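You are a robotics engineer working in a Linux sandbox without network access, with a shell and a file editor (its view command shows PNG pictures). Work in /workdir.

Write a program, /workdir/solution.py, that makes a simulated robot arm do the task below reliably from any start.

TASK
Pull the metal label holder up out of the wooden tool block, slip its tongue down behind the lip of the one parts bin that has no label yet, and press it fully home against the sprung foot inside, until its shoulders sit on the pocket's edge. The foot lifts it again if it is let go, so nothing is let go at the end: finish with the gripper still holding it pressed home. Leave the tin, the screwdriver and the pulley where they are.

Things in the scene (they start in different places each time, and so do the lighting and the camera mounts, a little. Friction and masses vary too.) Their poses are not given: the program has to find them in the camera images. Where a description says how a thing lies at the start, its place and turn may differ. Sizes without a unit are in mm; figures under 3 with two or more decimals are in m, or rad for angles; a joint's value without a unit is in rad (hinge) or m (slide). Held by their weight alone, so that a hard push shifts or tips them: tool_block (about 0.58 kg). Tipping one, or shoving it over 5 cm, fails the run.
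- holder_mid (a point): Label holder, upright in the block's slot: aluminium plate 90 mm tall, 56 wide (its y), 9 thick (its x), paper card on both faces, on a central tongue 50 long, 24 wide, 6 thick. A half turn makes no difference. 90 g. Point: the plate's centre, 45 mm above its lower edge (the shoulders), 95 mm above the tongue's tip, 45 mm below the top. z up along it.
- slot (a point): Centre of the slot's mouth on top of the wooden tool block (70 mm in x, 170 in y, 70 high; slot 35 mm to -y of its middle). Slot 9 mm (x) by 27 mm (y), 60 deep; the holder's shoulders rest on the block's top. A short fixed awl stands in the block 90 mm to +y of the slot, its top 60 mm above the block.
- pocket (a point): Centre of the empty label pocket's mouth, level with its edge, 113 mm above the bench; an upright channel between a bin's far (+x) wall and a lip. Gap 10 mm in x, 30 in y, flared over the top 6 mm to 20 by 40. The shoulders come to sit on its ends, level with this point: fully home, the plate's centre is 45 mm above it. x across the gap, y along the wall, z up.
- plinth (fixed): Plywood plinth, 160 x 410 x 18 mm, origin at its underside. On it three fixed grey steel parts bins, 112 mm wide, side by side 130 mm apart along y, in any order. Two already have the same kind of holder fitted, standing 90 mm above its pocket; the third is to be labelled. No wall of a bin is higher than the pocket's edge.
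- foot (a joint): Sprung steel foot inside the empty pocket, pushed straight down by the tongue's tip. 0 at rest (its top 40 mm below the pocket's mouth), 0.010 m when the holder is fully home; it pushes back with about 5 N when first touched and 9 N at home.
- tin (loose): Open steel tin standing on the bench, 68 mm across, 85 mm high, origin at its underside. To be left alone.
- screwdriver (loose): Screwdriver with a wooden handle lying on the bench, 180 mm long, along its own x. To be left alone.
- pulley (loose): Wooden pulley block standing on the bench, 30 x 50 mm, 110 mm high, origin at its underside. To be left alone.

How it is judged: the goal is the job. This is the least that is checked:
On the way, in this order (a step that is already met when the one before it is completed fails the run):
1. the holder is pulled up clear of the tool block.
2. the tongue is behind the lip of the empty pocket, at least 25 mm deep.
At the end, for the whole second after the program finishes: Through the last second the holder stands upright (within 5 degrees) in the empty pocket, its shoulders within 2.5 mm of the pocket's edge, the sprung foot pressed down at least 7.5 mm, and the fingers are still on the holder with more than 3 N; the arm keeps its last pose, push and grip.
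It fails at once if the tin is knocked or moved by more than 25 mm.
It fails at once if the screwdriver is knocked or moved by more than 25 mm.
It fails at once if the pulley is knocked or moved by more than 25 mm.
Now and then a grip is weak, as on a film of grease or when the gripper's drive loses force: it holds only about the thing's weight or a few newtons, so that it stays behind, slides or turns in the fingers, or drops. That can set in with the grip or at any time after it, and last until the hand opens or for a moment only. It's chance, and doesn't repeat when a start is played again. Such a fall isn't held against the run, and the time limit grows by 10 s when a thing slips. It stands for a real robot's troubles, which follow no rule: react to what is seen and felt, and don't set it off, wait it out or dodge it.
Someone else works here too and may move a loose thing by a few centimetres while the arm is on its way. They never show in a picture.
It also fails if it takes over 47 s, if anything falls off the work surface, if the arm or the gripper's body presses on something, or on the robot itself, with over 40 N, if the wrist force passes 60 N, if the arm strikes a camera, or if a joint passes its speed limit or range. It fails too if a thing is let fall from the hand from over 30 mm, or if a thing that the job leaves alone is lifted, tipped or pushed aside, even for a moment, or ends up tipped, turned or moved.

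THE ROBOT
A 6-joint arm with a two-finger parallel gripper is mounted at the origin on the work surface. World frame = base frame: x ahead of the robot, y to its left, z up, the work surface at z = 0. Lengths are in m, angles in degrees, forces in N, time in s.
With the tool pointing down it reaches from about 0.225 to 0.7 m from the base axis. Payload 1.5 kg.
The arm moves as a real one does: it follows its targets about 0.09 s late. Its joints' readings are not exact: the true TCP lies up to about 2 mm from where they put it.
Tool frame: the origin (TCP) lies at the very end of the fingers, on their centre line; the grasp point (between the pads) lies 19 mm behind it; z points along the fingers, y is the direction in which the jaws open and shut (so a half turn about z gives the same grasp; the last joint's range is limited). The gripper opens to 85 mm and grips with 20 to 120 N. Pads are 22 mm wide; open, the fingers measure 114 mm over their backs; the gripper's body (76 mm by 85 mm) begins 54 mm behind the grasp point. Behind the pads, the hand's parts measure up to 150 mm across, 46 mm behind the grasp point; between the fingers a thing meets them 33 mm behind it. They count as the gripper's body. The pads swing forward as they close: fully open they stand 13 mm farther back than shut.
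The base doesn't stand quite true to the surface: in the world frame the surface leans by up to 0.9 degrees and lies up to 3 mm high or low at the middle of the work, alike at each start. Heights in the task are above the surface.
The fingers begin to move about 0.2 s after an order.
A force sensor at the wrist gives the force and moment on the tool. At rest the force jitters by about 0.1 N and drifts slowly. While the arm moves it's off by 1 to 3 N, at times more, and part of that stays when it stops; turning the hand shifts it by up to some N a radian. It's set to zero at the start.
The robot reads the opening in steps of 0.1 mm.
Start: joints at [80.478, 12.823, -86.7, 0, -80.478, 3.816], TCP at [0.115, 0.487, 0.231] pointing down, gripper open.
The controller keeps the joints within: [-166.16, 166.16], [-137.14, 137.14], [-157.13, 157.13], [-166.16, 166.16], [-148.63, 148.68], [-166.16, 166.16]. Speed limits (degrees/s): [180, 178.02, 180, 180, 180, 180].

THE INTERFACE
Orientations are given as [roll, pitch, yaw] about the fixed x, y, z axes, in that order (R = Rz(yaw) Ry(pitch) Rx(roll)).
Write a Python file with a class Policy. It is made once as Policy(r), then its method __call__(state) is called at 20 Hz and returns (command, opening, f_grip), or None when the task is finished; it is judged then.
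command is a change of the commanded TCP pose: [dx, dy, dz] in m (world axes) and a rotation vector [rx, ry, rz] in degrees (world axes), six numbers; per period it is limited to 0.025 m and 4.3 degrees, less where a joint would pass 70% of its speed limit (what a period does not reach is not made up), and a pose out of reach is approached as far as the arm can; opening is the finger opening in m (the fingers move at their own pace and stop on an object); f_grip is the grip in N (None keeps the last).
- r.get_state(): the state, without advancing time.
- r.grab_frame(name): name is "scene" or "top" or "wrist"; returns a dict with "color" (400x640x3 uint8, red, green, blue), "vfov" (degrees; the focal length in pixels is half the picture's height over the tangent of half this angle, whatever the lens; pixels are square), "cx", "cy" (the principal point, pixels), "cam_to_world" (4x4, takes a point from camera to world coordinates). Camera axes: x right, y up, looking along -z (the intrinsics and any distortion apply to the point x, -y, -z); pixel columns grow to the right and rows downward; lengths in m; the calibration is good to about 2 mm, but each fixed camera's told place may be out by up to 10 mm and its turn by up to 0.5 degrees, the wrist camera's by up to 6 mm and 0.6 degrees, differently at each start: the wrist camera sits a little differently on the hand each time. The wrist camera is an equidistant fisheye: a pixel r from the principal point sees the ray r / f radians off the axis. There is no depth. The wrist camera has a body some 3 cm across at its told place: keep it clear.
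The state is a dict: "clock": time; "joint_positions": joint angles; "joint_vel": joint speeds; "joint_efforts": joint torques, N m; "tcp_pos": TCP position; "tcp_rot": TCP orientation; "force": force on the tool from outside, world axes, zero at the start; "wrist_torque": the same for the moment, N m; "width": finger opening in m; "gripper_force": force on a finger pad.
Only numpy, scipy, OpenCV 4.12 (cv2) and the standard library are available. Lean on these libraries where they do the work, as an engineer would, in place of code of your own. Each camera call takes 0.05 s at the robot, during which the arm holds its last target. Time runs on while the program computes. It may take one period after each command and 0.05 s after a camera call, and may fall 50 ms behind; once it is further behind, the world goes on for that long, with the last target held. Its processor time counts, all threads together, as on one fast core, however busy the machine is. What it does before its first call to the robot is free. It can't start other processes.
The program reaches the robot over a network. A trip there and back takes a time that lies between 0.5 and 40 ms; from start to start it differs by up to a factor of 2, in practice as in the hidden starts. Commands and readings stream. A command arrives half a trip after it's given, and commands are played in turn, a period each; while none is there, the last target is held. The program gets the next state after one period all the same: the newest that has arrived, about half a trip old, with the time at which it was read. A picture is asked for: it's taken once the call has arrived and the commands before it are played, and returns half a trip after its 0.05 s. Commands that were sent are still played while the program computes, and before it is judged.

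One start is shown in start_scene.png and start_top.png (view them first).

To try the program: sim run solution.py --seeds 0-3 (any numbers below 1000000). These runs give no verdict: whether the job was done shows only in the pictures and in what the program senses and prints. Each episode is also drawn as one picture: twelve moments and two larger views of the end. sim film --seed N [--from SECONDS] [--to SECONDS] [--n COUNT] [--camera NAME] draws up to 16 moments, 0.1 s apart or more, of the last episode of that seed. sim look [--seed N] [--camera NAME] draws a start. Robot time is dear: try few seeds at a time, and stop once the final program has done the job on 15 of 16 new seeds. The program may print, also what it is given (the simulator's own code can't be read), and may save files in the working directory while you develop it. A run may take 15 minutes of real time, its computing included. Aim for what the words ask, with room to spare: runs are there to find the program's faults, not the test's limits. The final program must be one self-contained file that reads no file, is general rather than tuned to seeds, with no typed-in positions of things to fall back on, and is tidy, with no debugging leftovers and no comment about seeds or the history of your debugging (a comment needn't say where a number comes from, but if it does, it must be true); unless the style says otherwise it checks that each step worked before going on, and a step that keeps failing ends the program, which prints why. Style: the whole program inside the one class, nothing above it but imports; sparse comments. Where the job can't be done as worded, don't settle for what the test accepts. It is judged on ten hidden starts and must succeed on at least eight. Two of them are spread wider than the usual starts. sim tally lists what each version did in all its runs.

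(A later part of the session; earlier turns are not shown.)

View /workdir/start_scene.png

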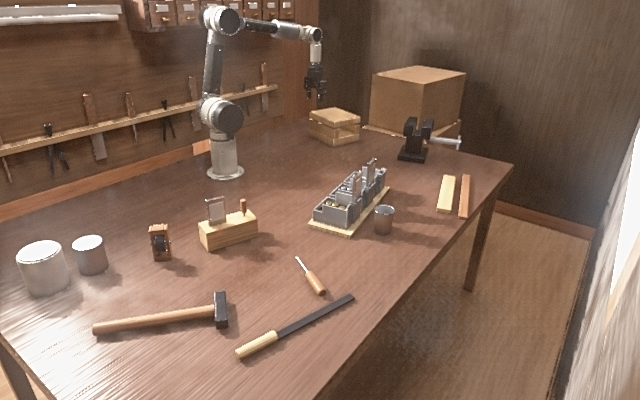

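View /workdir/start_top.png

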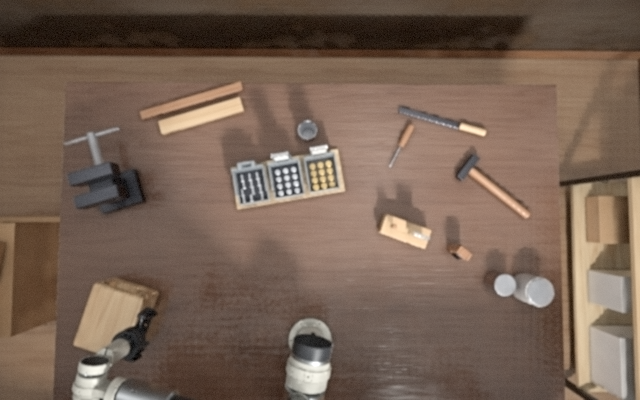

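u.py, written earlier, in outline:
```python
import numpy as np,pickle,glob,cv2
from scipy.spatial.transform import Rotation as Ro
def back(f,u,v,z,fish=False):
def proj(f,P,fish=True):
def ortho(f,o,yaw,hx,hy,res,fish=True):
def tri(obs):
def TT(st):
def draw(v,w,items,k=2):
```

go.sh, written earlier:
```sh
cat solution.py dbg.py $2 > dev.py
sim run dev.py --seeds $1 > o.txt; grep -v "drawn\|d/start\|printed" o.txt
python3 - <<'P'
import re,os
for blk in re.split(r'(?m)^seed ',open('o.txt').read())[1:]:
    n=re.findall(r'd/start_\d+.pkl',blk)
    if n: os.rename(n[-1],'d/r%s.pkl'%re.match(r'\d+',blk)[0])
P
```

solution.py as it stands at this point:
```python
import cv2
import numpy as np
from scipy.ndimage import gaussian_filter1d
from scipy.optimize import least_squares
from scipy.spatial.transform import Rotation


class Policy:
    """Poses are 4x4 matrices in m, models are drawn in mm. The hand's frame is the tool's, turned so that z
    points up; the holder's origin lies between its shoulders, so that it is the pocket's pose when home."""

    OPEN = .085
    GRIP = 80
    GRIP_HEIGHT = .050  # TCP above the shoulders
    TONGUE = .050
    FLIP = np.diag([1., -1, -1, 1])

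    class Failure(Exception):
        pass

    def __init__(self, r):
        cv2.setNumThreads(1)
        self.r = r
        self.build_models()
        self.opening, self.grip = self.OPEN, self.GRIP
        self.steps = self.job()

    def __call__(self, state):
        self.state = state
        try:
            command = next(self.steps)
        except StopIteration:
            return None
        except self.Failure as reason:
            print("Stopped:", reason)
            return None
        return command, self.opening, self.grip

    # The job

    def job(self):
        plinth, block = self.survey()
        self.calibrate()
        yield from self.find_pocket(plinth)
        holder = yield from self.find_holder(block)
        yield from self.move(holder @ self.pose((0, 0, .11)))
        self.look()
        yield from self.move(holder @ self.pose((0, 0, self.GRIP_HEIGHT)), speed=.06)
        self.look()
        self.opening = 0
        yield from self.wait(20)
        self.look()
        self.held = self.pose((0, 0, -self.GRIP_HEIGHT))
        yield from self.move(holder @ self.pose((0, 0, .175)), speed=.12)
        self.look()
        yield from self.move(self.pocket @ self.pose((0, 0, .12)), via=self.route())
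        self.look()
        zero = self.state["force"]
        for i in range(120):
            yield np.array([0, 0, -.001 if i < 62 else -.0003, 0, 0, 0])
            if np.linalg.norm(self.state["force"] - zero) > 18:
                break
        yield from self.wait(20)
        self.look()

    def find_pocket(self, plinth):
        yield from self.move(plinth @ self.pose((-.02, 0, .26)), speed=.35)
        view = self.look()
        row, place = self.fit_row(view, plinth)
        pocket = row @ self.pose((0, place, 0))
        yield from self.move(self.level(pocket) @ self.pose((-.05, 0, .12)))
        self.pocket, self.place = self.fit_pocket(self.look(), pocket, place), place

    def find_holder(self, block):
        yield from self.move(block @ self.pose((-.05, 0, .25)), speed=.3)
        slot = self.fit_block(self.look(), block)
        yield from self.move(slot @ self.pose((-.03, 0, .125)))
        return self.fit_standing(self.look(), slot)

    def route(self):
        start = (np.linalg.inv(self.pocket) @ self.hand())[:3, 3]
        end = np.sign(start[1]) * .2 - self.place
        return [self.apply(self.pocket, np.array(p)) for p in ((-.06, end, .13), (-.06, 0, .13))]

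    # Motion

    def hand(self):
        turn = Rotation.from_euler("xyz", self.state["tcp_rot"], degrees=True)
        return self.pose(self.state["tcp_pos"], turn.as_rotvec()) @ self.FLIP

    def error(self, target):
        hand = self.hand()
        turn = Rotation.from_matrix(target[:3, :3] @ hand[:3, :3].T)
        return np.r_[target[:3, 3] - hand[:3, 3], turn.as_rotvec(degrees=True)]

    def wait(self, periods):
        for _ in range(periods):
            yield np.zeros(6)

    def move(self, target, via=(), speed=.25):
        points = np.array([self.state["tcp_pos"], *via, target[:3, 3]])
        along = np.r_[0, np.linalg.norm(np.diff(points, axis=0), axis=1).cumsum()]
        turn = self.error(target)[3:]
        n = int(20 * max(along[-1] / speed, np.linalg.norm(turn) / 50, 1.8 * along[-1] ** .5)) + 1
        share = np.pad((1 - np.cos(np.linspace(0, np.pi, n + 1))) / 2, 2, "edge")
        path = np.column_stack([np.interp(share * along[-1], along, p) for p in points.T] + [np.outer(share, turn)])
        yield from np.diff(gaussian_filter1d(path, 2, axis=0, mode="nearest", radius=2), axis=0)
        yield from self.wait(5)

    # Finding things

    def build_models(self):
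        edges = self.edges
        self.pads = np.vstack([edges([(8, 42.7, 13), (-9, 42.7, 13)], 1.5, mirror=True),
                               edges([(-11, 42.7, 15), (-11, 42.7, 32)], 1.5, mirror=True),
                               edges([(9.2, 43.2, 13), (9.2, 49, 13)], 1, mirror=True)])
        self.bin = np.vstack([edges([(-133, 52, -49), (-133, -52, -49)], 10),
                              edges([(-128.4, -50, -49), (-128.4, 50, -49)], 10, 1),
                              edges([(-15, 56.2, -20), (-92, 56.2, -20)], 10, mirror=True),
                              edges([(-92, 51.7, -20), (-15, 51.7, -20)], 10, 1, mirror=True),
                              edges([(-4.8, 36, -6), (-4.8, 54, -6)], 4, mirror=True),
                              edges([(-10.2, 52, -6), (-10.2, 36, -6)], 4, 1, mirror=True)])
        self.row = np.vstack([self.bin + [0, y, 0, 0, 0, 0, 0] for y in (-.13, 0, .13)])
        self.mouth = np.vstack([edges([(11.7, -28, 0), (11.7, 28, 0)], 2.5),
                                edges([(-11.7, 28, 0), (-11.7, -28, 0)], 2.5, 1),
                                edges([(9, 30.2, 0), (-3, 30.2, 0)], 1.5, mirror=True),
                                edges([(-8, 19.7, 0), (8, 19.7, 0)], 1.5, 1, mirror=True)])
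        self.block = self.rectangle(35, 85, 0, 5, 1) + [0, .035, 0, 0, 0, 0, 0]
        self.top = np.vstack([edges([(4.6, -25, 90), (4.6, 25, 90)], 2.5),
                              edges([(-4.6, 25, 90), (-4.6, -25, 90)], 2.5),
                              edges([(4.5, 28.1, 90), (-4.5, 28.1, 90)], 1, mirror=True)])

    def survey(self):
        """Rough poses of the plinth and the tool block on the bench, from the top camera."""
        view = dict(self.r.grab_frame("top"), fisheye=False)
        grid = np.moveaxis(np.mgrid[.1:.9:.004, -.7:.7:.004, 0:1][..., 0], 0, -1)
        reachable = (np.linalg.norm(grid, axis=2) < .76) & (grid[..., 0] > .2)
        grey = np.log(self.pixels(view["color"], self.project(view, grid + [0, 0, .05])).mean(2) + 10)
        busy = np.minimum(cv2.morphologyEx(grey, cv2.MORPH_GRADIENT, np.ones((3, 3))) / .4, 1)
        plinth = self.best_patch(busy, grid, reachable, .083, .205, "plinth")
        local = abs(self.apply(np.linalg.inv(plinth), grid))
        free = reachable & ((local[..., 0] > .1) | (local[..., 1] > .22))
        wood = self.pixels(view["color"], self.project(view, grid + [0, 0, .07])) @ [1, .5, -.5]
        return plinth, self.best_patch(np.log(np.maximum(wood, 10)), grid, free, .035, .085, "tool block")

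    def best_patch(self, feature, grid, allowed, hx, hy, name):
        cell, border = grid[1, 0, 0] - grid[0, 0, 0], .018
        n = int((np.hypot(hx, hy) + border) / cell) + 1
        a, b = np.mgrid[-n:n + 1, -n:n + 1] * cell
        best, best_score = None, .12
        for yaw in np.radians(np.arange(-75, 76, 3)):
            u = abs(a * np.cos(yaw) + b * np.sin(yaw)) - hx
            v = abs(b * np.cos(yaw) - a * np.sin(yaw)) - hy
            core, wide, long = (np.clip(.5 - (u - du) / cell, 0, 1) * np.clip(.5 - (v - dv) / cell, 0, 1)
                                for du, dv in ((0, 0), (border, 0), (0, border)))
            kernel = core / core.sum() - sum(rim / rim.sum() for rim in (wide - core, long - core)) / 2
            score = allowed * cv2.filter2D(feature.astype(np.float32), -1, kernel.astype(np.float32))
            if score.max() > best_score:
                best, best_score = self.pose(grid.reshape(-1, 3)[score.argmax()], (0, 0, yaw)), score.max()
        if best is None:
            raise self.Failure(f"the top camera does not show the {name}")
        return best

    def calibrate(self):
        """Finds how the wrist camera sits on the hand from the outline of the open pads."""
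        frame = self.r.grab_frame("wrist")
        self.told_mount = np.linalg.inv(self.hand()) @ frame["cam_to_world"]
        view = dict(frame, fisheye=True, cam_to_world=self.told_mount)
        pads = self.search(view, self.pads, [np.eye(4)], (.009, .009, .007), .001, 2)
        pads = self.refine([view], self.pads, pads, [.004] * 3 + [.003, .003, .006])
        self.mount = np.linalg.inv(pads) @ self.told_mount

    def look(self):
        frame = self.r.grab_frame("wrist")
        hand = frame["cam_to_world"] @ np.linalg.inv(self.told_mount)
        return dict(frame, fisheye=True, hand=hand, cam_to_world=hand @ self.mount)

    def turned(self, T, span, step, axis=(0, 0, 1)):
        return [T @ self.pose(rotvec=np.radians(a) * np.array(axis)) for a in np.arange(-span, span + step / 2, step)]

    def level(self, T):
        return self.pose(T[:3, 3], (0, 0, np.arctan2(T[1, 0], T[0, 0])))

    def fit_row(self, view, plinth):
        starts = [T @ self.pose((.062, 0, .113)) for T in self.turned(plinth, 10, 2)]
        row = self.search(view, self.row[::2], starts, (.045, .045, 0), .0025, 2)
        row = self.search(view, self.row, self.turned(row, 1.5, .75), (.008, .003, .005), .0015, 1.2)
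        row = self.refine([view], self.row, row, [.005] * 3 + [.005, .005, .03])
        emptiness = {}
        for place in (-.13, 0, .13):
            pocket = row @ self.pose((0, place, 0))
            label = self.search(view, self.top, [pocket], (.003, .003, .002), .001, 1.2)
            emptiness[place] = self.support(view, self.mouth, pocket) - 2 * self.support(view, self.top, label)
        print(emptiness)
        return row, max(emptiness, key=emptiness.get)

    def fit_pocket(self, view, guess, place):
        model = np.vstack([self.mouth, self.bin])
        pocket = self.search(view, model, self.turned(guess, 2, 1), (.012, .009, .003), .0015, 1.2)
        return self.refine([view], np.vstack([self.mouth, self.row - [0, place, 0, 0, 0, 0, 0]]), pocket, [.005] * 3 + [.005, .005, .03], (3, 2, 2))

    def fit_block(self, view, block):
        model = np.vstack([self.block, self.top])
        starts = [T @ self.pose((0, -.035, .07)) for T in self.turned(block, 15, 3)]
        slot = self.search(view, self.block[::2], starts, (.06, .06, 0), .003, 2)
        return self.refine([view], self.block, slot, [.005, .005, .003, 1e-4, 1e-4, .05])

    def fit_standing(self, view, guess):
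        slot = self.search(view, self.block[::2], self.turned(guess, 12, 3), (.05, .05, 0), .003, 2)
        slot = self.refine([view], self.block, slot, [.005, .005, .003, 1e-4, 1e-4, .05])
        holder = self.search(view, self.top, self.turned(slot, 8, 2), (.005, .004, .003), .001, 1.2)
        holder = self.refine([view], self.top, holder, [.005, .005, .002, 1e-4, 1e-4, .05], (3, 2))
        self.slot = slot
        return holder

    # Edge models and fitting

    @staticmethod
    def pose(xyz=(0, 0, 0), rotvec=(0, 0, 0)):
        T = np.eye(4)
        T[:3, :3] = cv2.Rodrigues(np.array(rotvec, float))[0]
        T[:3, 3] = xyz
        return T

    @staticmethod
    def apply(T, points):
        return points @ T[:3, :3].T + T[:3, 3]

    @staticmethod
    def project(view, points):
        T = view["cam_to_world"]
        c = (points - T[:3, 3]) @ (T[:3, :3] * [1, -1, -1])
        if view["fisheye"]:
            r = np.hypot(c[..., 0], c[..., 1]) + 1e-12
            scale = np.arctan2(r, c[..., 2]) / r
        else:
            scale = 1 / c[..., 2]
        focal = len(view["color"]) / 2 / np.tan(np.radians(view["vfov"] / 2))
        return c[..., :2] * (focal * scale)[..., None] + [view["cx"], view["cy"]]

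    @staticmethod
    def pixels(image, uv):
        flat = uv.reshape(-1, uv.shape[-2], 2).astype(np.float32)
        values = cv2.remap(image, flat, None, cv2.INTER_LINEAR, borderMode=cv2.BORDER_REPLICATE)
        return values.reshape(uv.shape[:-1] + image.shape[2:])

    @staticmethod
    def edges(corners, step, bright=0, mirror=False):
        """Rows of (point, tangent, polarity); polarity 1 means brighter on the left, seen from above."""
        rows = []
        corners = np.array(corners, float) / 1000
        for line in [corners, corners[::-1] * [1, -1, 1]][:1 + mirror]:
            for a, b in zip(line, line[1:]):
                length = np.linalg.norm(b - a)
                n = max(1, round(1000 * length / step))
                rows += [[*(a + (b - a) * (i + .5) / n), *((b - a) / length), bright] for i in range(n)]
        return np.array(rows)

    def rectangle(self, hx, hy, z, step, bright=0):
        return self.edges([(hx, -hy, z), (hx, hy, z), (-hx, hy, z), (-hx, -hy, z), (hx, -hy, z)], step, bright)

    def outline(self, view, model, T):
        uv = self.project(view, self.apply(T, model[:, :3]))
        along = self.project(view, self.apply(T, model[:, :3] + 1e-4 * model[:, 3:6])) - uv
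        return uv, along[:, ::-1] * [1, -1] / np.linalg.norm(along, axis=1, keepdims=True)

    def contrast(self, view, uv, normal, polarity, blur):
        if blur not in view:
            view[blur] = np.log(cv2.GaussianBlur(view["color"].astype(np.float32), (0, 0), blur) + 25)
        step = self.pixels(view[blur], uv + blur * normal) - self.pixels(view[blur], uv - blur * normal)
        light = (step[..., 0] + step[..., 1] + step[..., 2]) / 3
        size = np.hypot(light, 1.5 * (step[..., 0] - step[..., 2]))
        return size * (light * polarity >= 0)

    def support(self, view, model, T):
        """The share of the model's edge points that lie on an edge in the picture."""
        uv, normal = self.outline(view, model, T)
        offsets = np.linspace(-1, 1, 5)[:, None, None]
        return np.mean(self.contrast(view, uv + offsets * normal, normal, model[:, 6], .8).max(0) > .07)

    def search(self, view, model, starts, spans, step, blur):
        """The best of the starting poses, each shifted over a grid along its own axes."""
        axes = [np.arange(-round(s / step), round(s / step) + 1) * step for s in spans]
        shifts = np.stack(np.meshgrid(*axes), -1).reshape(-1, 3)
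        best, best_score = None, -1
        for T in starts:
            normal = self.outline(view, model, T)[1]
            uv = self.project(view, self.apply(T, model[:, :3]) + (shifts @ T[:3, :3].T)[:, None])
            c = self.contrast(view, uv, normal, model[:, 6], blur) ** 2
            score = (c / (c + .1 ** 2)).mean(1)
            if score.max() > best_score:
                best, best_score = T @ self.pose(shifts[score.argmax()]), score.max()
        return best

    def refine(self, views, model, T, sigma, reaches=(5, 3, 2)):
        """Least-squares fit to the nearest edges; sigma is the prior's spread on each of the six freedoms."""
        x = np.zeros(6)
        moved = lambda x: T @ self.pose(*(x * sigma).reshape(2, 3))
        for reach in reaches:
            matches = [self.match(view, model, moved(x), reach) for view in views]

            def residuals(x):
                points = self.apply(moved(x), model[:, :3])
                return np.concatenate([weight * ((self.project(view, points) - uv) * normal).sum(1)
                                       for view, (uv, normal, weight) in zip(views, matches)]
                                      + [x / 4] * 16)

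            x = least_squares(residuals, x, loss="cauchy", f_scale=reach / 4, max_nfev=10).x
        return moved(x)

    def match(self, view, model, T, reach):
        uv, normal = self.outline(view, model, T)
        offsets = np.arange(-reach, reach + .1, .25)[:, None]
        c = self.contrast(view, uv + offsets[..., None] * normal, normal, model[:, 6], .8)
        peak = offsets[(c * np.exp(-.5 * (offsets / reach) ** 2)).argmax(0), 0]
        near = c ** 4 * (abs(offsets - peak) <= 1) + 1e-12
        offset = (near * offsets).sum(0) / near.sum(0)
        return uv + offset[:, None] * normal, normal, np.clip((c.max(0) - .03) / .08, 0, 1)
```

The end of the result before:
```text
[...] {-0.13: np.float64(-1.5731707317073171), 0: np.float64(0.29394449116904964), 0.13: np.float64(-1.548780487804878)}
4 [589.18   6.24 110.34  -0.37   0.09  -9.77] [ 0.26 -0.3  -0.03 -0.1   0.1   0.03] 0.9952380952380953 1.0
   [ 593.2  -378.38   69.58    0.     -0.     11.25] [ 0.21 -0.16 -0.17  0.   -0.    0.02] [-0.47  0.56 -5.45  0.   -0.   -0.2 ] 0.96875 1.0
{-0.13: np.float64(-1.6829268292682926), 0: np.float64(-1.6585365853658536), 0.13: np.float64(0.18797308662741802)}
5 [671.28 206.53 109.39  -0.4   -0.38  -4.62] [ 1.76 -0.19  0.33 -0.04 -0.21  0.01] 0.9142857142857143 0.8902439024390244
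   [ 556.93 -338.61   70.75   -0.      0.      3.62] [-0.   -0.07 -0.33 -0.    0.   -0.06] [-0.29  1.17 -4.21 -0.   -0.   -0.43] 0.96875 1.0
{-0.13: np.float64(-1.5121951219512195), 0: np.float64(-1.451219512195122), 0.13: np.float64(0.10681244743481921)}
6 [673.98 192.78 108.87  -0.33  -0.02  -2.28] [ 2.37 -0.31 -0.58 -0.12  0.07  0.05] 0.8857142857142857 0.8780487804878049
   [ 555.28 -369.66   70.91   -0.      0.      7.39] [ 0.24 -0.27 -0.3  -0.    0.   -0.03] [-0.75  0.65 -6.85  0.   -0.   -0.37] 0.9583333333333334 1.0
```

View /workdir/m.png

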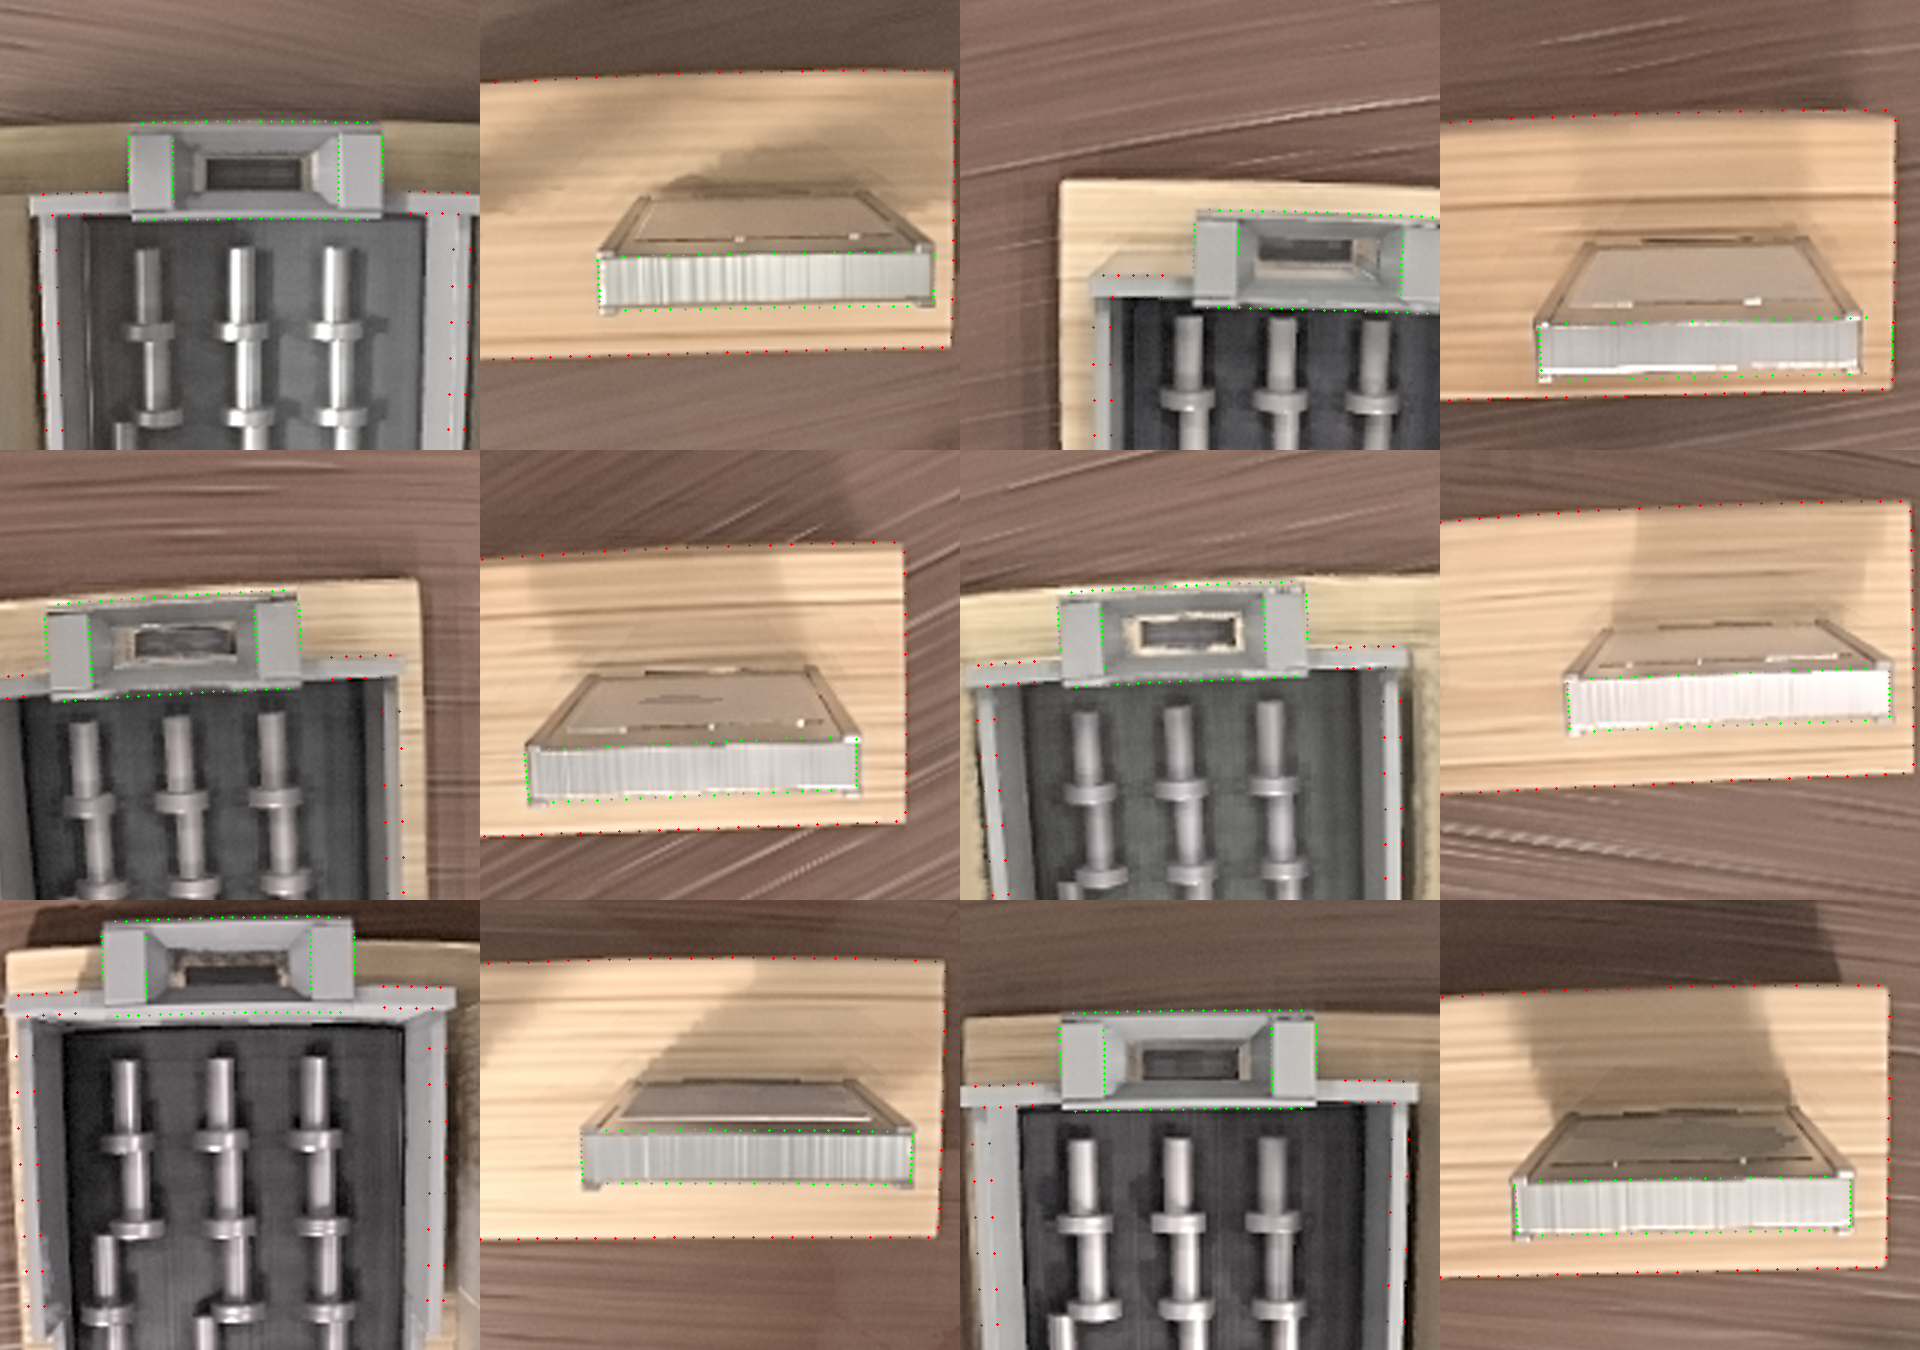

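```bash
cd /workdir; python3 - <<'E'
s=open('solution.py').read()
a=s.index('    def fit_block');b=s.index('    # Edge models')
s=s[:a]+'''    def fit_block(self, view, guess):
        model = np.vstack([self.block, self.top])
        slot = self.search(view, model[::2], self.turned(guess, 15, 3), (.06, .06, 0), .003, 2.5)
        slot = self.search(view, model, self.turned(slot, 2, 1), (.005, .007, .002), .001, 1.2)
        return self.refine([view], model, slot, [.005, .005, .001, .004, .004, .05], (3, 2, 2))

'''+s[b:]
s=s.replace("self.fit_block(self.look(), block)","self.level(self.fit_block(self.look(), block @ self.pose((0, -.035, .07))))").replace("self.fit_standing","self.fit_block").replace("(4.5, 28.1, 90), (-4.5, 28.1, 90)","(4.5, 27.7, 90), (-4.5, 27.7, 90)").replace("        print(emptiness)\n","")
open('solution.py','w').write(s)
E
cat > show.py <<'E'
from u import *
import sys
d=pickle.load(open(f'd/r{sys.argv[1]}.pkl','rb'));a,b,k=map(float,sys.argv[2:5])
for i,m,T,s in d['fits']: print('fit',i,i is not None and round(d['views'][i]['t'],2),len(m),e(T),round(s,2))
for s in d['log'][::int(k)]:
    if a<=s['clock']<=b: print('%.2f'%s['clock'],(s['tcp_pos']*1e3).round(1),s['force'].round(1),'w%.1f g%.0f'%(s['width']*1e3,s['gripper_force']),s['cmd'] and (s['cmd'][0][:3]*1e3).round(2),s['ph'])
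E
bash go.sh 1-2; python3 show.py 1 7 30 2; python3 -c "
from u import *
grid([w['color'][...,::-1] for s in(1,2) for w in pickle.load(open(f'd/r{s}.pkl','rb'))['views'][4:]],3)"
```

View /workdir/m.png

```text
seed 1: ran (22.27 s, 0.78 s of it while the program computed)
  peaks (forces smoothed over 0.04 s; joint_speed as a share of its limit): {'wrist_N': 21.21, 'joint_speed': 0.36}
seed 2: ran (22.66 s, 0.72 s of it while the program computed)
  peaks (forces smoothed over 0.04 s; joint_speed as a share of its limit): {'wrist_N': 19.26, 'joint_speed': 0.32}
2 run
fit None False 56 [-2.04  3.04  1.34  0.03  0.01  0.26] 1.0
fit 0 2.45 210 [600.48 151.21 109.15  -0.39   0.01  11.97] 0.88
fit 1 3.57 292 [600.48 150.5  109.33  -0.42  -0.04  11.97] 0.83
fit 2 5.65 154 [ 472.71 -355.71   69.34   -0.38   -0.    -10.68] 0.98
fit 3 6.91 154 [ 472.23 -356.02   69.91   -0.47    0.02  -10.64] 0.97
7.16 [ 443.2 -350.   193.3] [-8.1  1.1 -0.2] w85.0 g0 [ 0.94 -0.17 -0.43] move
7.26 [ 443.3 -350.1  193.3] [-8.5  1.  -0.3] w85.0 g0 [ 3.64 -0.65 -1.66] move
7.36 [ 445.4 -351.3  194.6] [-9.4  1.2  0.7] w85.0 g0 [ 5.49 -0.98 -2.5 ] move
7.46 [ 452.7 -353.5  192.5] [-8.5  0.8  1.3] w85.0 g0 [ 3.64 -0.65 -1.66] move
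7.56 [ 463.8 -354.2  186.1] [-8.2  0.8 -0.4] w85.0 g0 [ 0.94 -0.17 -0.43] move
7.66 [ 470.9 -354.8  180.9] [-8.3  0.5 -0. ] w85.0 g0 [0. 0. 0.] move/wait
7.76 [ 472.9 -354.8  179.5] [-8.   0.7 -0. ] w85.0 g0 [0. 0. 0.] move/wait
7.86 [ 472.9 -354.9  179.6] [-8.1  1.   0. ] w85.0 g0 [0. 0. 0.] move/wait
8.04 [ 472.7 -355.1  179.7] [-8.2  0.8  0.2] w85.0 g0 [-0.   -0.   -0.25] move
8.14 [ 472.7 -355.1  179.7] [-8.1  1.   0.2] w85.0 g0 [-0.01 -0.01 -1.13] move
8.24 [ 473.1 -355.5  179.7] [-8.4  1.2  0.1] w85.0 g0 [-0.02 -0.03 -2.4 ] move
8.34 [ 474.5 -356.4  179.7] [-8.1  0.8  0.2] w85.0 g0 [-0.03 -0.04 -3.49] move
8.44 [ 475.1 -356.9  177. ] [-8.4  1.1  0.5] w85.0 g0 [-0.04 -0.05 -4.24] move
8.54 [ 474.2 -356.3  169.1] [-8.5  1.5 -0.1] w85.0 g0 [-0.04 -0.05 -4.58] move
8.64 [ 473.4 -355.9  158.8] [-8.6  1.2  0.2] w85.0 g0 [-0.04 -0.05 -4.47] move
8.74 [ 472.9 -355.7  148.6] [-8.1  0.7 -0.3] w85.0 g0 [-0.04 -0.04 -3.92] move
8.84 [ 472.6 -355.6  139.3] [-8.   0.5  0.2] w85.0 g0 [-0.03 -0.03 -2.98] move
8.94 [ 472.5 -355.6  131.4] [-8.7  1.1 -0.5] w85.0 g0 [-0.02 -0.02 -1.76] move
9.04 [ 472.4 -355.5  125.5] [-8.1  0.9 -0.4] w85.0 g0 [-0.01 -0.01 -0.61] move
9.14 [ 472.3 -355.6  122.1] [-8.2  1.2  0.1] w85.0 g0 [-0.   -0.   -0.06] move
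9.24 [ 472.4 -355.6  121. ] [-8.2  1.2  0.1] w85.0 g0 [0. 0. 0.] move/wait
9.34 [ 472.5 -355.7  121. ] [-8.3  1.   0.2] w85.0 g0 [0. 0. 0.] move/wait
9.44 [ 472.5 -355.7  121. ] [-8.3  1.1  0.2] w85.0 g0 [0. 0. 0.] wait
9.62 [ 472.5 -355.7  121. ] [-8.1  1.   0.3] w85.0 g0 [0. 0. 0.] wait
9.72 [ 472.5 -355.7  121. ] [-8.1  0.9  0.2] w85.0 g0 [0. 0. 0.] wait
9.82 [ 472.5 -355.7  121. ] [-8.3  1.1  0.2] w77.2 g0 [0. 0. 0.] wait
9.93 [ 472.5 -355.7  121. ] [-8.3  1.1  0.3] w63.5 g0 [0. 0. 0.] wait
10.03 [ 472.6 -355.9  121.3] [-8.1  2.2 12.7] w54.8 g85 [0. 0. 0.] wait
10.12 [ 472.6 -355.9  121.3] [-7.4  2.1 14.1] w54.8 g85 [0. 0. 0.] wait
10.22 [ 472.6 -355.9  121.3] [-7.4  2.  13.9] w54.8 g85 [0. 0. 0.] wait
10.32 [ 472.6 -355.9  121.3] [-7.4  2.  14. ] w54.8 g85 [0. 0. 0.] wait
10.43 [ 472.6 -355.9  121.3] [-7.4  2.1 14. ] w54.8 g85 [0. 0. 0.] wait
10.53 [ 472.6 -355.9  121.3] [-7.7  2.  13.9] w54.8 g85 [-0.    0.    0.11] move
10.71 [ 472.6 -355.9  121.3] [-7.3  2.1 13.9] w54.8 g85 [-0.    0.01  1.14] move
10.81 [ 472.6 -355.9  121.3] [-7.5  1.9 13.9] w54.8 g85 [-0.01  0.04  3.31] move
10.91 [ 472.6 -355.9  121.3] [-6.8  1.5 13.5] w54.8 g85 [-0.01  0.06  5.65] move
11.01 [ 470.3 -354.4  123.1] [-7.5  0.8 -2.6] w54.8 g84 [-0.01  0.08  7.49] move
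11.11 [ 469.7 -354.1  135.1] [-8.6  0.9 -1.1] w54.8 g84 [-0.01  0.09  8.66] move
11.21 [ 471.1 -355.   153.5] [-8.1  0.9 -0.2] w54.8 g84 [-0.01  0.1   9.07] move
11.31 [ 471.3 -355.2  171.5] [-8.5  2.1 -0.6] w54.8 g84 [-0.01  0.09  8.66] move
11.41 [ 471.3 -355.2  189.5] [-7.7  1.2 -2.1] w54.8 g84 [-0.01  0.08  7.49] move
11.51 [ 471.4 -355.3  206.8] [-7.9  0.4 -1.3] w54.8 g84 [-0.01  0.06  5.65] move
11.61 [ 471.5 -355.3  221.7] [-8.9  1.  -0.7] w54.8 g84 [-0.01  0.04  3.31] move
11.71 [ 471.5 -355.3  233.4] [-8.2  0.5 -0.7] w54.8 g84 [-0.    0.01  1.14] move
11.81 [ 471.6 -355.4  240.8] [-8.3  1.2 -0.4] w54.8 g84 [-0.    0.    0.11] move
11.91 [ 471.5 -355.4  243.5] [-8.2  1.1 -0.4] w54.8 g84 [0. 0. 0.] move/wait
12.01 [ 471.3 -355.2  243.8] [-8.   0.8 -0.9] w54.8 g84 [0. 0. 0.] move/wait
12.11 [ 471.4 -354.9  243.8] [-8.3  0.6 -1. ] w54.8 g84 [ 0.03  0.09 -0.  ] move
12.29 [ 472.  -354.4  244.2] [-8.   1.  -0.7] w54.8 g84 [ 0.38  1.01 -0.01] move
12.39 [ 472.3 -354.1  244.6] [-8.   0.6 -1. ] w54.8 g84 [ 1.12  3.   -0.03] move
12.49 [ 473.8 -352.2  245.8] [-8.7  0.6 -0.6] w54.8 g84 [ 2.    5.35 -0.05] move
12.59 [ 476.6 -346.4  247.5] [-7.8  1.  -0.3] w54.8 g84 [ 2.85  7.6  -0.08] move
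12.69 [ 479.3 -334.4  246.3] [-9.   0.6 -0.1] w54.8 g84 [ 3.64  9.72 -0.1 ] move
12.79 [ 485.1 -318.7  245.1] [-8.6 -0.1 -0.5] w54.8 g84 [ 4.36 11.66 -0.12] move
12.89 [ 492.4 -298.9  244.8] [-7.6  0.3 -0.7] w54.8 g84 [ 5.01 13.39 -0.14] move
12.99 [ 501.2 -275.5  244.8] [-7.3 -0.5 -0.4] w54.8 g84 [ 5.57 14.89 -0.15] move
13.09 [ 511.2 -248.6  244.6] [-8.1  1.9 -0.9] w54.8 g84 [ 6.03 16.12 -0.16] move
13.19 [ 522.4 -218.5  244.4] [-8.1  0.9 -0.3] w54.8 g84 [ 6.39 17.06 -0.17] move
13.29 [ 534.3 -186.2  244.2] [-7.   1.1 -0.9] w54.8 g84 [ 6.62 17.7  -0.18] move
13.39 [ 545.4 -151.7  244.2] [-8.4  1.2 -1.8] w54.8 g84 [ 6.73 18.02 -0.18] move
13.49 [ 558.9 -116.5  244.5] [-9.  -0.5 -0.8] w54.8 g84 [ 2.73 18.32 -0.17] move
13.59 [572.5 -80.6 244.3] [-7.2 -0.9 -1.2] w54.8 g84 [-2.29 18.37 -0.15] move
13.69 [578.1 -44.  243.5] [-5.6 -0.9 -0.7] w54.8 g84 [-3.78 17.82 -0.13] move
13.79 [573.9  -7.3 242. ] [-6.4 -0.6 -0.7] w54.8 g84 [-3.57 16.84 -0.13] move
13.89 [565.5  28.2 241.4] [-6.7 -1.3 -1.2] w54.8 g84 [-3.3  15.55 -0.12] move
13.99 [558.2  61.7 241.8] [-6.3  0.1 -0.7] w54.8 g84 [-2.97 13.99 -0.11] move
14.09 [551.6  92.7 241.8] [-6.4  0.  -0.4] w54.8 g84 [ 1.88  9.23 -0.69] move
14.19 [546.  119.7 241.6] [-6.3 -0.2  1.3] w54.8 g84 [ 7.39  3.85 -1.35] move
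14.29 [549.4 138.  241.5] [-8.2  1.1 -0. ] w54.8 g84 [ 7.84  1.65 -1.33] move
14.39 [564.7 146.6 239.9] [-6.6 -0.4 -0. ] w54.8 g84 [ 5.51  1.16 -0.94] move
14.49 [580.  151.6 236.3] [-6.1  0.6 -1.4] w54.8 g84 [ 3.1   0.65 -0.53] move
14.59 [590.7 155.  233.4] [-6.  -0.1 -1.4] w54.8 g84 [ 1.05  0.22 -0.18] move
14.69 [596.6 156.5 232. ] [-6.  -0.4 -1.1] w54.8 g84 [ 0.1   0.02 -0.02] move
14.79 [599.2 155.4 231.3] [-5.9 -0.7 -0.9] w54.8 g84 [0. 0. 0.] move/wait
14.89 [599.9 154.  230.9] [-6.2 -0.6 -1. ] w54.8 g84 [0. 0. 0.] move/wait
14.99 [600.3 153.  230.7] [-6.4 -0.4 -0.7] w54.8 g84 [ 0.  0. -1.] 
15.18 [600.7 152.2 230.2] [-6.5 -0.6 -0.8] w54.8 g84 [ 0.  0. -1.] 
15.28 [600.7 152.1 229.7] [-6.6 -0.3 -1. ] w54.8 g84 [ 0.  0. -1.] 
15.38 [601.1 152.2 229.2] [-6.2 -0.9 -0.6] w54.8 g84 [ 0.  0. -1.] 
15.47 [601.6 152.3 226.7] [-6.3 -0.8 -0.6] w54.8 g84 [ 0.  0. -1.] 
15.57 [601.1 152.1 223.5] [-6.6 -0.5 -1. ] w54.8 g84 [ 0.  0. -1.] 
15.68 [600.9 152.1 220.9] [-6.6 -0.4 -0.9] w54.8 g84 [ 0.  0. -1.] 
15.78 [600.9 152.1 218.7] [-6.3 -0.3 -1.3] w54.8 g84 [ 0.  0. -1.] 
15.88 [600.9 152.1 216.6] [-6.5 -0.6 -0.9] w54.8 g84 [ 0.  0. -1.] 
15.97 [600.9 152.1 214.5] [-6.4 -0.6 -0.7] w54.8 g84 [ 0.  0. -1.] 
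16.07 [600.9 152.1 212.4] [-6.6 -0.7 -1.1] w54.8 g84 [ 0.  0. -1.] 
16.18 [600.9 152.1 210.4] [-6.6 -0.3 -0.7] w54.8 g84 [ 0.  0. -1.] 
16.27 [600.9 152.1 208.3] [-6.3 -0.2 -0.8] w54.8 g84 [ 0.  0. -1.] 
16.38 [600.9 152.1 206.3] [-6.4 -0.6 -0.5] w54.8 g84 [ 0.  0. -1.] 
16.48 [600.9 152.1 204.3] [-6.6 -0.5 -1. ] w54.8 g84 [ 0.  0. -1.] 
16.57 [600.9 152.  202.3] [-6.3 -0.2 -0.9] w54.8 g84 [ 0.  0. -1.] 
16.68 [601.  151.8 200.4] [-6.5 -0.5 -0.8] w54.8 g84 [ 0.  0. -1.] 
16.77 [601.  151.8 198.4] [-6.3 -0.6 -0.9] w54.8 g84 [ 0.  0. -1.] 
16.88 [601.  151.8 196.4] [-6.5 -0.4 -0.9] w54.8 g84 [ 0.  0. -1.] 
16.98 [601.  151.8 194.4] [-6.5 -0.6 -0.7] w54.8 g84 [ 0.  0. -1.] 
17.07 [601.  151.8 192.3] [-6.4 -0.7 -1.1] w54.8 g84 [ 0.  0. -1.] 
17.18 [601.  151.8 190.4] [-6.2 -0.2 -1. ] w54.8 g84 [ 0.  0. -1.] 
17.27 [601.  151.8 188.3] [-6.5 -0.5 -0.7] w54.8 g84 [ 0.  0. -1.] 
17.38 [601.  151.8 186.4] [-6.4 -0.7 -1.2] w54.8 g84 [ 0.  0. -1.] 
17.48 [601.  151.8 184.3] [-6.2 -0.4 -0.8] w54.8 g84 [ 0.  0. -1.] 
17.57 [601.  151.8 182.3] [-6.5 -0.4 -0.9] w54.8 g84 [ 0.  0. -1.] 
17.68 [601.  151.8 180.3] [-6.6 -0.6 -0.8] w54.8 g84 [ 0.  0. -1.] 
17.77 [601.  151.8 178.4] [-6.5 -0.4 -0.8] w54.8 g84 [ 0.  0. -1.] 
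17.88 [601.  151.8 176.3] [-6.2 -0.5 -0.7] w54.8 g84 [ 0.  0. -1.] 
17.98 [601.  151.8 174.3] [-6.4 -0.4 -0.7] w54.8 g84 [ 0.  0. -1.] 
18.07 [601.  151.8 172.3] [-6.1 -0.1 -0.5] w54.8 g84 [ 0.  0. -1.] 
18.18 [601.1 151.8 170.7] [-6.8 -0.7  3.7] w54.8 g85 [ 0.   0.  -0.3] 
18.27 [601.2 151.9 169.4] [-6.7 -0.8  4.5] w54.8 g85 [ 0.   0.  -0.3] 
18.38 [601.2 151.9 168.2] [-6.7 -0.9  5.2] w54.8 g85 [ 0.   0.  -0.3] 
18.48 [601.2 151.9 167.5] [-6.9 -0.8  5.5] w54.8 g85 [ 0.   0.  -0.3] 
18.57 [601.2 151.9 166.8] [-6.9 -0.7  5.4] w54.8 g85 [ 0.   0.  -0.3] 
18.68 [601.2 151.9 166.3] [-6.8 -1.   5.5] w54.8 g85 [ 0.   0.  -0.3] 
18.77 [601.2 151.9 165.7] [-7.  -0.9  5.9] w54.8 g85 [ 0.   0.  -0.3] 
18.88 [601.2 151.9 165.2] [-7.1 -1.   6.2] w54.8 g85 [ 0.   0.  -0.3] 
18.98 [601.2 151.9 164.6] [-7.  -1.   6.4] w54.8 g85 [ 0.   0.  -0.3] 
19.07 [601.2 151.9 164.1] [-6.9 -1.3  6.5] w54.8 g85 [ 0.   0.  -0.3] 
19.18 [601.2 151.8 163.5] [-7.4 -0.5  6.9] w54.8 g85 [ 0.   0.  -0.3] 
19.27 [601.2 151.8 163. ] [-7.1 -0.5  6.9] w54.8 g85 [ 0.   0.  -0.3] 
19.38 [601.2 151.8 162.4] [-7.3 -0.6  7.2] w54.8 g85 [ 0.   0.  -0.3] 
19.48 [601.3 151.8 161.8] [-7.3 -0.4  7.3] w54.8 g85 [ 0.   0.  -0.3] 
19.57 [601.3 151.8 161.3] [-7.2 -0.5  7.6] w54.8 g85 [ 0.   0.  -0.3] 
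19.68 [601.4 151.9 161.2] [-8.4 -0.5 11.4] w54.8 g85 [ 0.   0.  -0.3] 
19.77 [601.6 151.9 161.1] [-8.3  0.  14.5] w54.8 g86 [ 0.   0.  -0.3] 
19.88 [601.8 151.9 161.1] [-9.   0.1 17.9] w54.8 g86 [0. 0. 0.] wait
19.98 [602.  151.9 161.1] [-9.8 -0.1 20.9] w54.8 g86 [0. 0. 0.] wait
20.07 [602.  151.9 161.1] [-9.9 -0.2 20.9] w54.8 g86 [0. 0. 0.] wait
20.18 [602.  151.9 161.1] [-10.    0.1  21. ] w54.8 g86 [0. 0. 0.] wait
20.27 [602.  151.9 161.1] [-9.8  0.1 21.1] w54.8 g86 [0. 0. 0.] wait
20.38 [602.  151.9 161.1] [-9.9 -0.3 21.1] w54.8 g86 [0. 0. 0.] wait
20.48 [602.  151.9 161.1] [-9.9  0.1 20.9] w54.8 g86 [0. 0. 0.] wait
20.57 [602.  151.9 161.1] [-9.9 -0.  20.8] w54.8 g86 [0. 0. 0.] wait
20.68 [602.  151.9 161.1] [-9.8 -0.  21. ] w54.8 g86 [0. 0. 0.] wait
20.77 [602.  151.9 161.1] [-9.9 -0.  21. ] w54.8 g86 [0. 0. 0.] wait
20.88 [602.  151.9 161.1] [-9.9 -0.1 20.8] w54.8 g86 None
```

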